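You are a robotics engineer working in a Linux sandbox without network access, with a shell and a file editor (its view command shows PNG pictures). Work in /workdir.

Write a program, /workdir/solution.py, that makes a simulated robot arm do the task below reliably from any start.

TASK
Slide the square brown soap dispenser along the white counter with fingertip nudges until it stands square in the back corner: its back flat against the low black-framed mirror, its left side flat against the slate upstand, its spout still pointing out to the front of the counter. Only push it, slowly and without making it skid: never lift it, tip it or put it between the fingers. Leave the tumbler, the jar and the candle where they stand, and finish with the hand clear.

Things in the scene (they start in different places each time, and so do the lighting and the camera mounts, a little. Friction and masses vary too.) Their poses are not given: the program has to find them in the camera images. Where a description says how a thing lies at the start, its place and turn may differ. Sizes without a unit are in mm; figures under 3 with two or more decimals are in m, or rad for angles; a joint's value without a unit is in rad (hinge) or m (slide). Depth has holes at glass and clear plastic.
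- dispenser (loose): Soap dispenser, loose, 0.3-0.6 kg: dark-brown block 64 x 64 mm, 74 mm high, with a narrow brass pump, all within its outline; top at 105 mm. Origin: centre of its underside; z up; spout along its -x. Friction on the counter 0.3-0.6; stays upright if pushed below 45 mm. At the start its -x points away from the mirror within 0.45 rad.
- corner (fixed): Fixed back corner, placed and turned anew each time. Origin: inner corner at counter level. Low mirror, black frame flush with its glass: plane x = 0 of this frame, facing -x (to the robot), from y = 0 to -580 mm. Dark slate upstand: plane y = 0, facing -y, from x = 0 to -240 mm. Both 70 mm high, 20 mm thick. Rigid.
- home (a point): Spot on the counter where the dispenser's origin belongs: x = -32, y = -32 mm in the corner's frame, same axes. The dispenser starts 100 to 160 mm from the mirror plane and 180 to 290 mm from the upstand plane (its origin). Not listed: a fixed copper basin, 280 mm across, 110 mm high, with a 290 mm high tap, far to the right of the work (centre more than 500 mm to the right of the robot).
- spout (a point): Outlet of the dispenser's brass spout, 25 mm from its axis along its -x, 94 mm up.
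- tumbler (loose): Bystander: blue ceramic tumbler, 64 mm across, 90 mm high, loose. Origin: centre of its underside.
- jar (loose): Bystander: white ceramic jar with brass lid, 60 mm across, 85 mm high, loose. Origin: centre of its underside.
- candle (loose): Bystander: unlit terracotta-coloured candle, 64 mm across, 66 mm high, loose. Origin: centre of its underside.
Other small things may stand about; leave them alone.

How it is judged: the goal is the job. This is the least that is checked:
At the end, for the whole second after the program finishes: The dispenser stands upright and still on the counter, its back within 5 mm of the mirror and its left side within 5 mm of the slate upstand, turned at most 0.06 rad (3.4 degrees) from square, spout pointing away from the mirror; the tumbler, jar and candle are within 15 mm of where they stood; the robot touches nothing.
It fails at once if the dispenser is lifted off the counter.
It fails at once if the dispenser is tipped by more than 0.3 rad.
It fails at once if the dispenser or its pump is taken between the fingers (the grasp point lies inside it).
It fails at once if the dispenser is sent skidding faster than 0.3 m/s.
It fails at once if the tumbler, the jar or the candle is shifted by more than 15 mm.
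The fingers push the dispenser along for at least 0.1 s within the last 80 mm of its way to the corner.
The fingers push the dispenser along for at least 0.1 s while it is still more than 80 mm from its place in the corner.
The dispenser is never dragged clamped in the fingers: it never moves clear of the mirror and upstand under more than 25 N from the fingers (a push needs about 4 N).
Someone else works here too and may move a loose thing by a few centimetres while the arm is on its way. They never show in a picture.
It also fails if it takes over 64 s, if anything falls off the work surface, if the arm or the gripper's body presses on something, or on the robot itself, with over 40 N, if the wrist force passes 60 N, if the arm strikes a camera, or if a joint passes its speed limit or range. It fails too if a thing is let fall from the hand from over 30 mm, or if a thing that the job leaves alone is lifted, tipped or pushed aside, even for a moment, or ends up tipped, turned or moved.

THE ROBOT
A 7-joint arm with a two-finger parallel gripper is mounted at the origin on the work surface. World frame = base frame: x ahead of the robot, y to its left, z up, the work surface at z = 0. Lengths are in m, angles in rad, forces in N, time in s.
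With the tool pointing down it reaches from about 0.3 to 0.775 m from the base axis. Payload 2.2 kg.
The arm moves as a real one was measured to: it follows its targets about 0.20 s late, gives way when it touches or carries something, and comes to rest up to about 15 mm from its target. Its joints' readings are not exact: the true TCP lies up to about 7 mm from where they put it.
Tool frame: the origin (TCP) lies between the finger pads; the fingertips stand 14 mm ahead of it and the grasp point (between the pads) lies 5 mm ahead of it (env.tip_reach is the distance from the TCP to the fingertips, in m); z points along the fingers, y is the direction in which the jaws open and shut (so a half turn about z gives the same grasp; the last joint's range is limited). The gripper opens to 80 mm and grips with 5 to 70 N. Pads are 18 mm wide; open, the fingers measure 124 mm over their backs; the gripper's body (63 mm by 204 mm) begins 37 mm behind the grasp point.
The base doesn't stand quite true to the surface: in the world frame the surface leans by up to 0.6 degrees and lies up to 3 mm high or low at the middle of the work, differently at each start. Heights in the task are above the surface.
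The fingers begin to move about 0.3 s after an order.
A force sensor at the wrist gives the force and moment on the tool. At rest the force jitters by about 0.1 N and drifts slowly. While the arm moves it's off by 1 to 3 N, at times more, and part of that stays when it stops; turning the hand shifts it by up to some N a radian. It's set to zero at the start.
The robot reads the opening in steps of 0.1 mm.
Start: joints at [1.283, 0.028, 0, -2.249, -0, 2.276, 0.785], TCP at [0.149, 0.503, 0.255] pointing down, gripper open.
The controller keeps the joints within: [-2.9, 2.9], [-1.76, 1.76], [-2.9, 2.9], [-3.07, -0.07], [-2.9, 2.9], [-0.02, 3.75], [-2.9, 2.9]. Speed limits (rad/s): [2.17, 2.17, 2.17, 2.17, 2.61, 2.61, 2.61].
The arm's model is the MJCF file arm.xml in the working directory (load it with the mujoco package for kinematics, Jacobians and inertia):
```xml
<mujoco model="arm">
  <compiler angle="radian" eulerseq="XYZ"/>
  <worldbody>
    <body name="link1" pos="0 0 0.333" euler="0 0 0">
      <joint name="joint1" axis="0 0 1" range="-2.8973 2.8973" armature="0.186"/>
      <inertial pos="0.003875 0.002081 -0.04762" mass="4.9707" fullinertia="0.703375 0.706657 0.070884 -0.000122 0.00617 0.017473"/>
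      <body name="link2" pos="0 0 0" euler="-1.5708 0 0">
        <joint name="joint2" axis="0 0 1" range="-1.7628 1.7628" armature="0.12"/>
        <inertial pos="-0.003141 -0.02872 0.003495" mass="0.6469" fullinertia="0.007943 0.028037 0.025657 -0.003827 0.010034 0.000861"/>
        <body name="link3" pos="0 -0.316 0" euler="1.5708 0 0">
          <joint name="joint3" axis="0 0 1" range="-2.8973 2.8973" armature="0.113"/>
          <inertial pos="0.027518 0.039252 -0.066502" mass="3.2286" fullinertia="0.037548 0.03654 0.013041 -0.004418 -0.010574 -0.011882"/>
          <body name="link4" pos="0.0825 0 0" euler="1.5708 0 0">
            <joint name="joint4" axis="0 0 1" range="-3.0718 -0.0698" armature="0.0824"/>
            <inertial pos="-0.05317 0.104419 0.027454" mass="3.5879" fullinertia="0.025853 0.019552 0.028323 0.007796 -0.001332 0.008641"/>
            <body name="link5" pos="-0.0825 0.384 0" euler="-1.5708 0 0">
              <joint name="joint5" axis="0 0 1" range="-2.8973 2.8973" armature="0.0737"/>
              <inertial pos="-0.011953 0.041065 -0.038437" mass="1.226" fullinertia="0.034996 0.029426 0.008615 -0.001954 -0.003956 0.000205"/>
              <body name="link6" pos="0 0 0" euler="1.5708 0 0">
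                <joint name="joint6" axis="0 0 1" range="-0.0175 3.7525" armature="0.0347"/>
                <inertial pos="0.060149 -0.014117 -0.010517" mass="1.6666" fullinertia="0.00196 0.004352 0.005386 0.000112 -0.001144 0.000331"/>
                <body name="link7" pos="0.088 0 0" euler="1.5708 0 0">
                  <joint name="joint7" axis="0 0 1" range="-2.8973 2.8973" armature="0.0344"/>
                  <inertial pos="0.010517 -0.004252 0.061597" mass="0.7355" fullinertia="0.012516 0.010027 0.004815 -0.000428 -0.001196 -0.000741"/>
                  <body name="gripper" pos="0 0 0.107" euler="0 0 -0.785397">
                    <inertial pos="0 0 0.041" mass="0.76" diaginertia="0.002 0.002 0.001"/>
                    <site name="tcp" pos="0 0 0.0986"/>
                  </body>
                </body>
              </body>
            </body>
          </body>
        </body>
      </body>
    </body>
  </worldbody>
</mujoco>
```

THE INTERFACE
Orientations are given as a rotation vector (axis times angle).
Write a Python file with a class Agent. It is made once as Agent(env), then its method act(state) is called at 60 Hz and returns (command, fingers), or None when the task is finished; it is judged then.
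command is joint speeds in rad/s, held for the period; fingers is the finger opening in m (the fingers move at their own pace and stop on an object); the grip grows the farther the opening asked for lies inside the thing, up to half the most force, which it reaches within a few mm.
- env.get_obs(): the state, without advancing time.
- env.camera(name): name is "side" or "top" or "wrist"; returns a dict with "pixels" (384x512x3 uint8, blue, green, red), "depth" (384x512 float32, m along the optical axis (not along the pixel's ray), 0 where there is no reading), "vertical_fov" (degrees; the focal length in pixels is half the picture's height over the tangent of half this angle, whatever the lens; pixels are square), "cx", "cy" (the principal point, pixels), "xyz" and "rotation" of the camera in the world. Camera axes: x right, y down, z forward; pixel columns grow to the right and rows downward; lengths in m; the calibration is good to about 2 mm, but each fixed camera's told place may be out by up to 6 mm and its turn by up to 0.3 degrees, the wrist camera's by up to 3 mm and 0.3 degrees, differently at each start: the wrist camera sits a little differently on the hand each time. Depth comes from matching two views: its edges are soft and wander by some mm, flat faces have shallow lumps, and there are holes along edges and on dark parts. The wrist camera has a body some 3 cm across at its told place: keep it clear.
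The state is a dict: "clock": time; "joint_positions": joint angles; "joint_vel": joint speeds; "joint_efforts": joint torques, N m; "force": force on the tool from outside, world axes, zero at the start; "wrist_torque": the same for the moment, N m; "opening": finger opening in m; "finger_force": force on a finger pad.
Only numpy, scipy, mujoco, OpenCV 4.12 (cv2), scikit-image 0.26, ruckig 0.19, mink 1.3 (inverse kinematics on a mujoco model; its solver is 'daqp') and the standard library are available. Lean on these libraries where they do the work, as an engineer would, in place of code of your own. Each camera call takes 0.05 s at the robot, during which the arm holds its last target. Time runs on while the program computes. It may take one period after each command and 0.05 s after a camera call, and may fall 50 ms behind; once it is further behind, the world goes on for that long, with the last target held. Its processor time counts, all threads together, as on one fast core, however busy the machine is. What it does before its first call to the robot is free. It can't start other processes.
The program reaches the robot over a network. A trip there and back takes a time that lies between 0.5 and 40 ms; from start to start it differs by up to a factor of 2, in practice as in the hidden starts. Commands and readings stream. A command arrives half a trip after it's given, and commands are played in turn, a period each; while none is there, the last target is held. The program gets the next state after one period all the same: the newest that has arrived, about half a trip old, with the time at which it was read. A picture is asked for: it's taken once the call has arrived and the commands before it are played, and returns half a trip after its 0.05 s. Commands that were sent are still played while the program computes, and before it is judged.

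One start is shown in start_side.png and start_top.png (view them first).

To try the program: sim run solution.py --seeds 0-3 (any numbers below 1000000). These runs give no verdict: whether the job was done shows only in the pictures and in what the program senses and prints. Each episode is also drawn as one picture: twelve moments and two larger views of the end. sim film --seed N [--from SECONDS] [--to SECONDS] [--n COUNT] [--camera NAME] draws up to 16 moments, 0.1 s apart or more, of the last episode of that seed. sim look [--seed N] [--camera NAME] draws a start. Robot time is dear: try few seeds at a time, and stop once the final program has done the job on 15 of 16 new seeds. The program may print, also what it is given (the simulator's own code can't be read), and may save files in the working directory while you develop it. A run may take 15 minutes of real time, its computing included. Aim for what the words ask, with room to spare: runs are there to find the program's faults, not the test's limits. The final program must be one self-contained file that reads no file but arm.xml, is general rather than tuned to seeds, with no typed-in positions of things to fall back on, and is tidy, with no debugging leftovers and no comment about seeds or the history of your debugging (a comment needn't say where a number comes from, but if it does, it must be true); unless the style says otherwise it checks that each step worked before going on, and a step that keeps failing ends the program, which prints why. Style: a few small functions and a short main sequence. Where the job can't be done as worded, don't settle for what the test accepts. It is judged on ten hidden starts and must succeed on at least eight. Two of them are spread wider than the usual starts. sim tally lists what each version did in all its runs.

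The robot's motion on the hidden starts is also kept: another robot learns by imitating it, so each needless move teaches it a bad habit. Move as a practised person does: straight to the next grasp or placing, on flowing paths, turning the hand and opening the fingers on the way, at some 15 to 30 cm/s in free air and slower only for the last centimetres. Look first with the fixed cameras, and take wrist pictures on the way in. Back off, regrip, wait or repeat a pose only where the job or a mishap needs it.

View /workdir/start_side.png

View /workdir/start_top.png

```bash
cd /workdir; ls -la; sim --help; sim run --help; sim look --help; sim film --help; nproc
```

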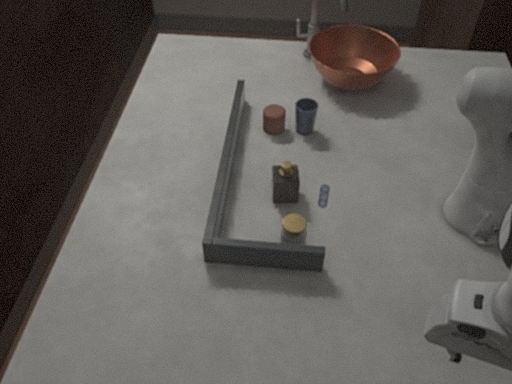

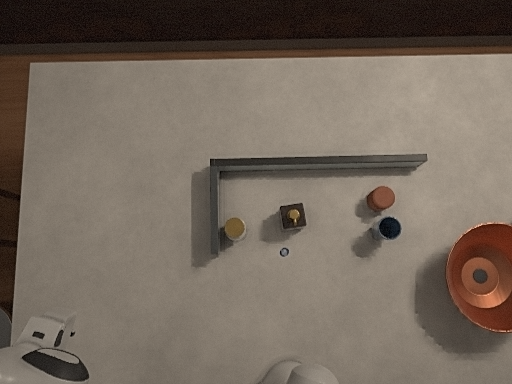

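```text
total 544
drwxr-xr-x  3 agent agent   4096 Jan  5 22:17 .
drwxr-xr-x 23 root  root    4096 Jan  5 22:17 ..
-rw-r--r--  1 agent agent   2541 Jan  1  1970 arm.xml
drwxr-xr-x  2 agent agent   4096 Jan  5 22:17 pics
-rw-r--r--  1 agent agent 289368 Jan  1  1970 start_side.png
-rw-r--r--  1 agent agent 249599 Jan  1  1970 start_top.png
usage: sim [-h] {run,look,film,tally} ...

positional arguments:
  {run,look,film,tally}

options:
  -h, --help            show this help message and exit
usage: sim run [-h] [--seeds SEEDS] [--film] program

positional arguments:
  program

options:
  -h, --help     show this help message and exit
  --seeds SEEDS
  --film
usage: sim look [-h] [--seed SEED] [--camera CAMERA]

options:
  -h, --help       show this help message and exit
  --seed SEED
  --camera CAMERA
usage: sim film [-h] [--seed SEED] [--from START] [--to STOP] [--n N]
                [--camera CAMERA]

options:
  -h, --help       show this help message and exit
  --seed SEED
  --from START
  --to STOP
  --n N
  --camera CAMERA
4
```

```bash
cd /workdir; for s in 1 2 3 4 5 6 7 8; do sim look --seed $s --camera top; done; sim look --seed 1 --camera wrist; ls pics; sim tally
```

```text
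picture: /workdir/pics/look_1.png
picture: /workdir/pics/look_2.png
picture: /workdir/pics/look_3.png
picture: /workdir/pics/look_4.png
picture: /workdir/pics/look_5.png
picture: /workdir/pics/look_6.png
picture: /workdir/pics/look_7.png
picture: /workdir/pics/look_8.png
picture: /workdir/pics/look_9.png
look_1.png
look_2.png
look_3.png
look_4.png
look_5.png
look_6.png
look_7.png
look_8.png
look_9.png
no runs yet
```

```bash
cd /workdir; python -c "
import cv2,numpy as np
I=[cv2.imread(f'pics/look_{i}.png') for i in range(1,10)]
print([i.shape for i in I])
cv2.imwrite('pics/m.png',np.vstack([np.hstack(I[k:k+3]) for k in (0,3,6)]))"
```

View /workdir/pics/m.png

```text
[(384, 512, 3), (384, 512, 3), (384, 512, 3), (384, 512, 3), (384, 512, 3), (384, 512, 3), (384, 512, 3), (384, 512, 3), (384, 512, 3)]
```

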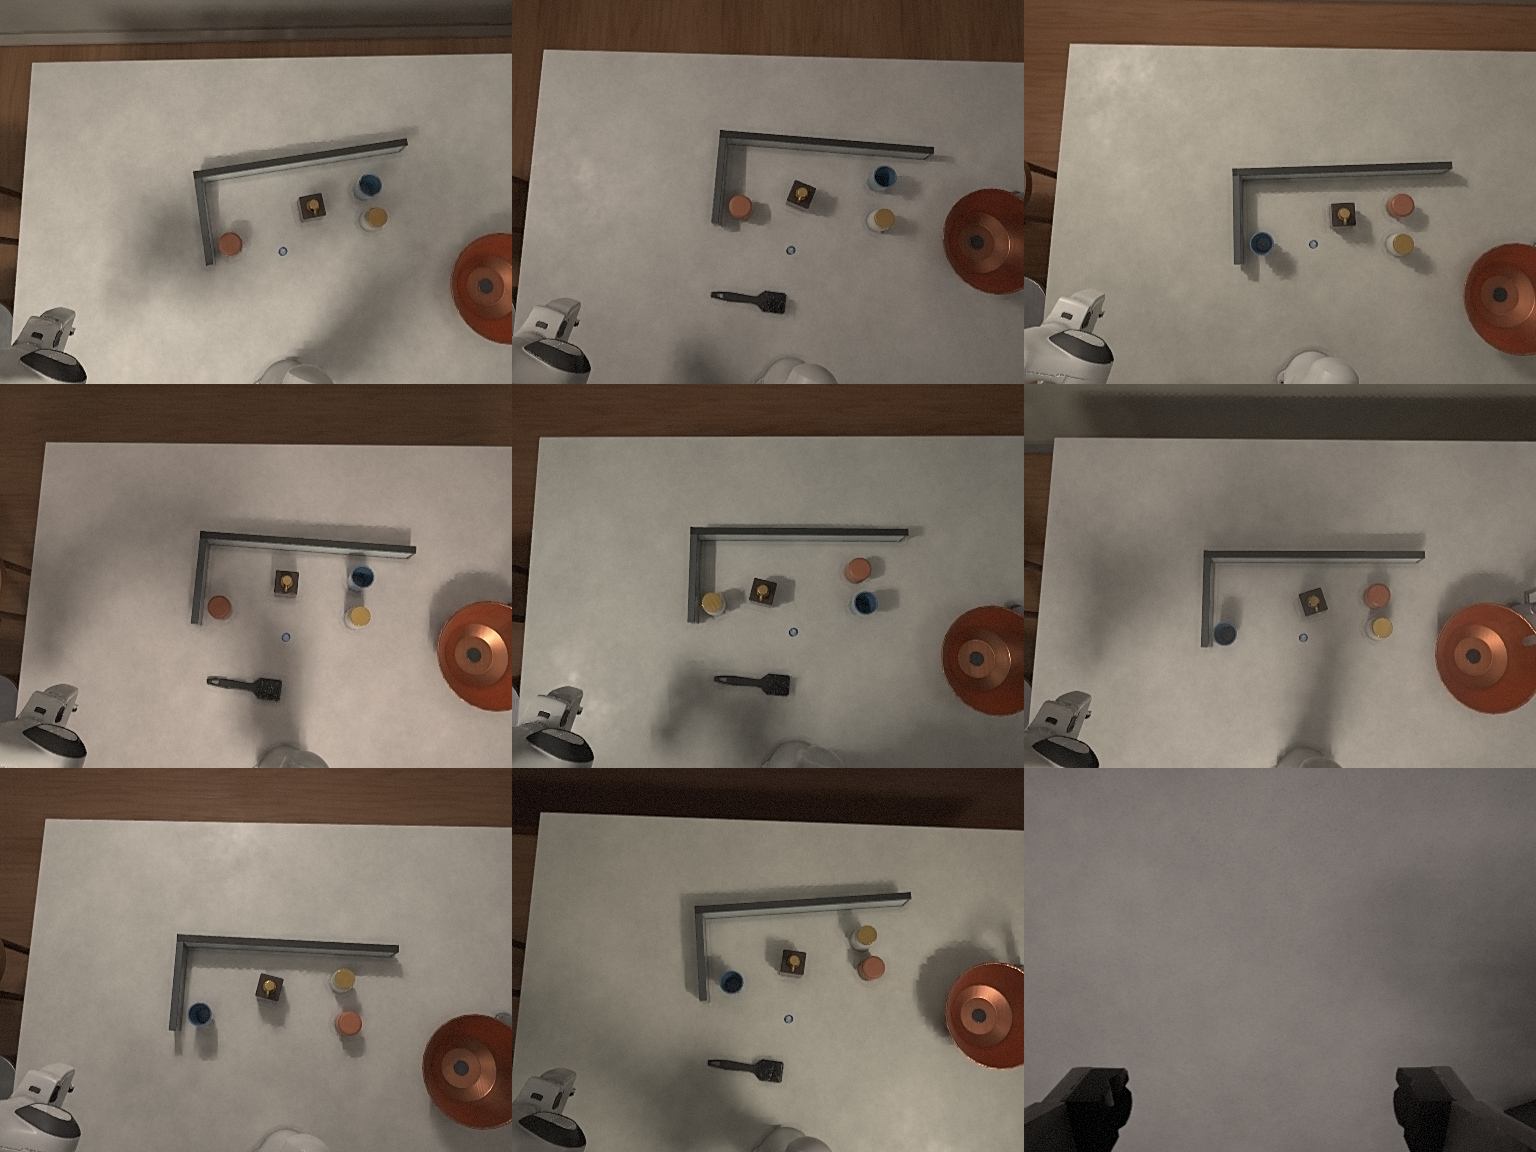

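```bash
cd /workdir; mkdir -p data; cat > probe.py <<'E'
import numpy as np, mujoco, pickle, time
from scipy.spatial.transform import Rotation as R
class Agent:
    def __init__(s,env):
        s.env=env; s.m=mujoco.MjModel.from_xml_path('arm.xml'); s.d=mujoco.MjData(s.m); s.g=s.run(); s.log=[]; s.pics=[]
    def fk(s,q):
        s.d.qpos[:]=q; mujoco.mj_kinematics(s.m,s.d); mujoco.mj_comPos(s.m,s.d)
        J=np.zeros((6,7)); mujoco.mj_jacSite(s.m,s.d,J[:3],J[3:],0)
        return s.d.site_xpos[0].copy(), s.d.site_xmat[0].reshape(3,3).copy(),J
    def act(s,st):
        s.st=st
        return next(s.g,None)
    def snap(s,names):
        for n in names: s.pics.append((n,s.env.camera(n),s.st,s.env.get_obs()))
    def move(s,p,Rm,T,f,hold=0.6,snap=False):
        p0,R0,_=s.fk(s.q); rv=R.from_matrix(Rm@R0.T).as_rotvec()
        for i in range(int((T+hold)*60)):
            u=min(1,i/60/T); u=u*u*(3-2*u)
            pc,Rc,J=s.fk(s.q)
            e=np.r_[p0+(p-p0)*u-pc,R.from_matrix(R.from_rotvec(rv*u).as_matrix()@R0@Rc.T).as_rotvec()]
            dq=np.linalg.pinv(J)@e; s.q=s.q+dq
            s.log.append((s.st,s.q.copy(),pc,s.fk(s.st['joint_positions'])[0]))
            if snap and i in(70,100): s.snap(['wrist'])
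            yield dq*60,f
    def run(s):
        s.q=np.array(s.st['joint_positions']); print(s.st, s.env.tip_reach)
        s.snap(['top','side','wrist'])
        p,Rm,_=s.fk(s.q); c=s.pics[-1][1]
        print({k:v for k,v in c.items() if k not in('pixels','depth')})
        print('cam in tool',Rm.T@(c['xyz']-p),Rm.T@R.from_rotvec(c['rotation']).as_matrix(),Rm)
        D=np.diag([1.,-1,-1])
        yield from s.move(np.array([.40,0,.22]),R.from_rotvec([0,-.35,0]).as_matrix()@D,2.5,.02,snap=True)
        s.snap(['top','side','wrist'])
        yield from s.move(np.array([.45,-.05,.15]),R.from_rotvec([0,0,1.57]).as_matrix()@R.from_rotvec([0,-.25,0]).as_matrix()@D,2,.02)
        s.snap(['top','side','wrist'])
        pickle.dump((s.pics,s.log),open('data/p_%d.pkl'%(abs(s.pics[0][1]['xyz'][0])*1e6),'wb'))
E
sim run probe.py --seeds 0-2; ls -lt data
```

```text
seed 0: ran (7.71 s)
  peaks (forces smoothed over 0.04 s; joint_speed as a share of its limit): {'wrist_N': 2.02, 'joint_speed': 0.58}
  printed:
    {'clock': 0.0, 'joint_positions': array([ 1.28288636e+00,  2.65715514e-02,  1.26162902e-04, -2.25019386e+00,
           -2.66745841e-07,  2.27609913e+00,  7.85425696e-01]), 'joint_vel': array([-8.81189795e-04, -2.77029811e-04, -8.09925823e-04,  5.25268699e-05,
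            3.40645838e-04,  1.60278279e-03,  3.25233943e-04]), 'joint_efforts': array([-9.59371016e-02, -2.91509934e+01, -7.63174105e-03,  2.09426035e+01,
            4.73967925e-01,  2.28056301e+00,  9.72483965e-02]), 'force': array([0., 0., 0.]), 'wrist_torque': array([-0.00218841, -0.00141554, -0.00329171]), 'finger_force': 0.0, 'opening': 0.08053500000000001} 0.0136
    {'vertical_fov': 55.93934760699493, 'cx': 255.25395407114738, 'cy': 193.53606213530068, 'xyz': array([0.17245777, 0.56942489, 0.33410645]), 'rotation': array([ 2.78426844, -0.40297166, -0.06791718])}
    cam in tool [ 0.07043224  0.00374745 -0.07946264] [[ 2.74605083e-04 -9.45933667e-01 -3.24360018e-01]
     [ 9.99999876e-01  3.94450183e-04 -3.03732440e-04]
     [ 4.15254609e-04 -3.24359894e-01  9.45933659e-01]] [[ 2.83855381e-01  9.58867083e-01 -1.99169302e-04]
     [ 9.58866872e-01 -2.83855450e-01 -6.35898421e-04]
     [-6.66277356e-04 -1.04736571e-05 -9.99999778e-01]]
seed 1: ran (7.67 s)
  peaks (forces smoothed over 0.04 s; joint_speed as a share of its limit): {'wrist_N': 1.99, 'joint_speed': 0.58}
  printed:
    {'clock': 0.0, 'joint_positions': array([ 1.28290277e+00,  2.65908858e-02,  1.03320336e-04, -2.25020584e+00,
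            4.47620574e-06,  2.27614587e+00,  7.85393106e-01]), 'joint_vel': array([-0.0007399 , -0.00026875,  0.00083287,  0.00083638,  0.00052534,
            0.00068669,  0.00026141]), 'joint_efforts': array([ -0.27557553, -28.92157972,  -0.16527095,  21.0829431 ,
             0.52108757,   2.31312236,   0.09632828]), 'force': array([0., 0., 0.]), 'wrist_torque': array([ 0.00324829, -0.00743195,  0.00219882]), 'finger_force': 0.0, 'opening': 0.08053500000000001} 0.0136
    {'vertical_fov': 55.93934760699493, 'cx': 255.25395407114738, 'cy': 193.53606213530068, 'xyz': array([0.17246089, 0.56942543, 0.33410556]), 'rotation': array([ 2.78427163, -0.40297269, -0.06791683])}
    cam in tool [ 0.07043137  0.00374873 -0.0794719 ] [[ 2.51084098e-04 -9.45929743e-01 -3.24371481e-01]
     [ 9.99999883e-01  3.71265945e-04 -3.08619708e-04]
     [ 4.12360646e-04 -3.24371366e-01  9.45929726e-01]] [[ 2.83833240e-01  9.58873638e-01 -1.97676506e-04]
     [ 9.58873437e-01 -2.83833308e-01 -6.20248435e-04]
     [-6.50847050e-04 -1.34996284e-05 -9.99999788e-01]]
seed 2: ran (7.67 s)
  peaks (forces smoothed over 0.04 s; joint_speed as a share of its limit): {'wrist_N': 1.99, 'joint_speed': 0.58}
  printed:
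    {'clock': 0.0, 'joint_positions': array([ 1.28292492e+00,  2.65862563e-02,  1.13816701e-04, -2.25019634e+00,
           -1.33233539e-05,  2.27615529e+00,  7.85404157e-01]), 'joint_vel': array([ 5.00335168e-04, -3.36136668e-04,  2.33574826e-04, -1.74639233e-03,
           -1.45876756e-04, -6.87114246e-05,  2.23068119e-04]), 'joint_efforts': array([-5.16976092e-02, -2.91882547e+01, -1.19294990e-02,  2.09225476e+01,
            4.85795322e-01,  2.28044182e+00,  4.60303522e-02]), 'force': array([0., 0., 0.]), 'wrist_torque': array([ 0.00081807,  0.00426793, -0.00232448]), 'finger_force': 0.0, 'opening': 0.08053500000000001} 0.0136
    {'vertical_fov': 55.93934760699493, 'cx': 255.25395407114738, 'cy': 193.53606213530068, 'xyz': array([0.17246253, 0.56942543, 0.33410301]), 'rotation': array([ 2.78426763, -0.40297169, -0.06791746])}
    cam in tool [ 0.07042757  0.00376906 -0.07946026] [[ 2.18252768e-04 -9.45920783e-01 -3.24397633e-01]
     [ 9.99999886e-01  3.44520771e-04 -3.31804561e-04]
     [ 4.25622553e-04 -3.24397523e-01  9.45920750e-01]] [[ 2.83801481e-01  9.58883042e-01 -1.78246025e-04]
     [ 9.58882853e-01 -2.83801537e-01 -6.01444466e-04]
     [-6.27301395e-04 -2.26227520e-07 -9.99999803e-01]]
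seed 0 drawn, picture: /workdir/pics/film_3_0.png
seed 1 drawn, picture: /workdir/pics/film_3_1.png
seed 2 drawn, picture: /workdir/pics/film_3_2.png
3 run
total 44988
-rw-r--r-- 1 agent agent 15355576 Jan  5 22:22 p_325720.pkl
-rw-r--r-- 1 agent agent 15355576 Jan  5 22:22 p_317260.pkl
-rw-r--r-- 1 agent agent 15355576 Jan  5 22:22 p_318206.pkl
```

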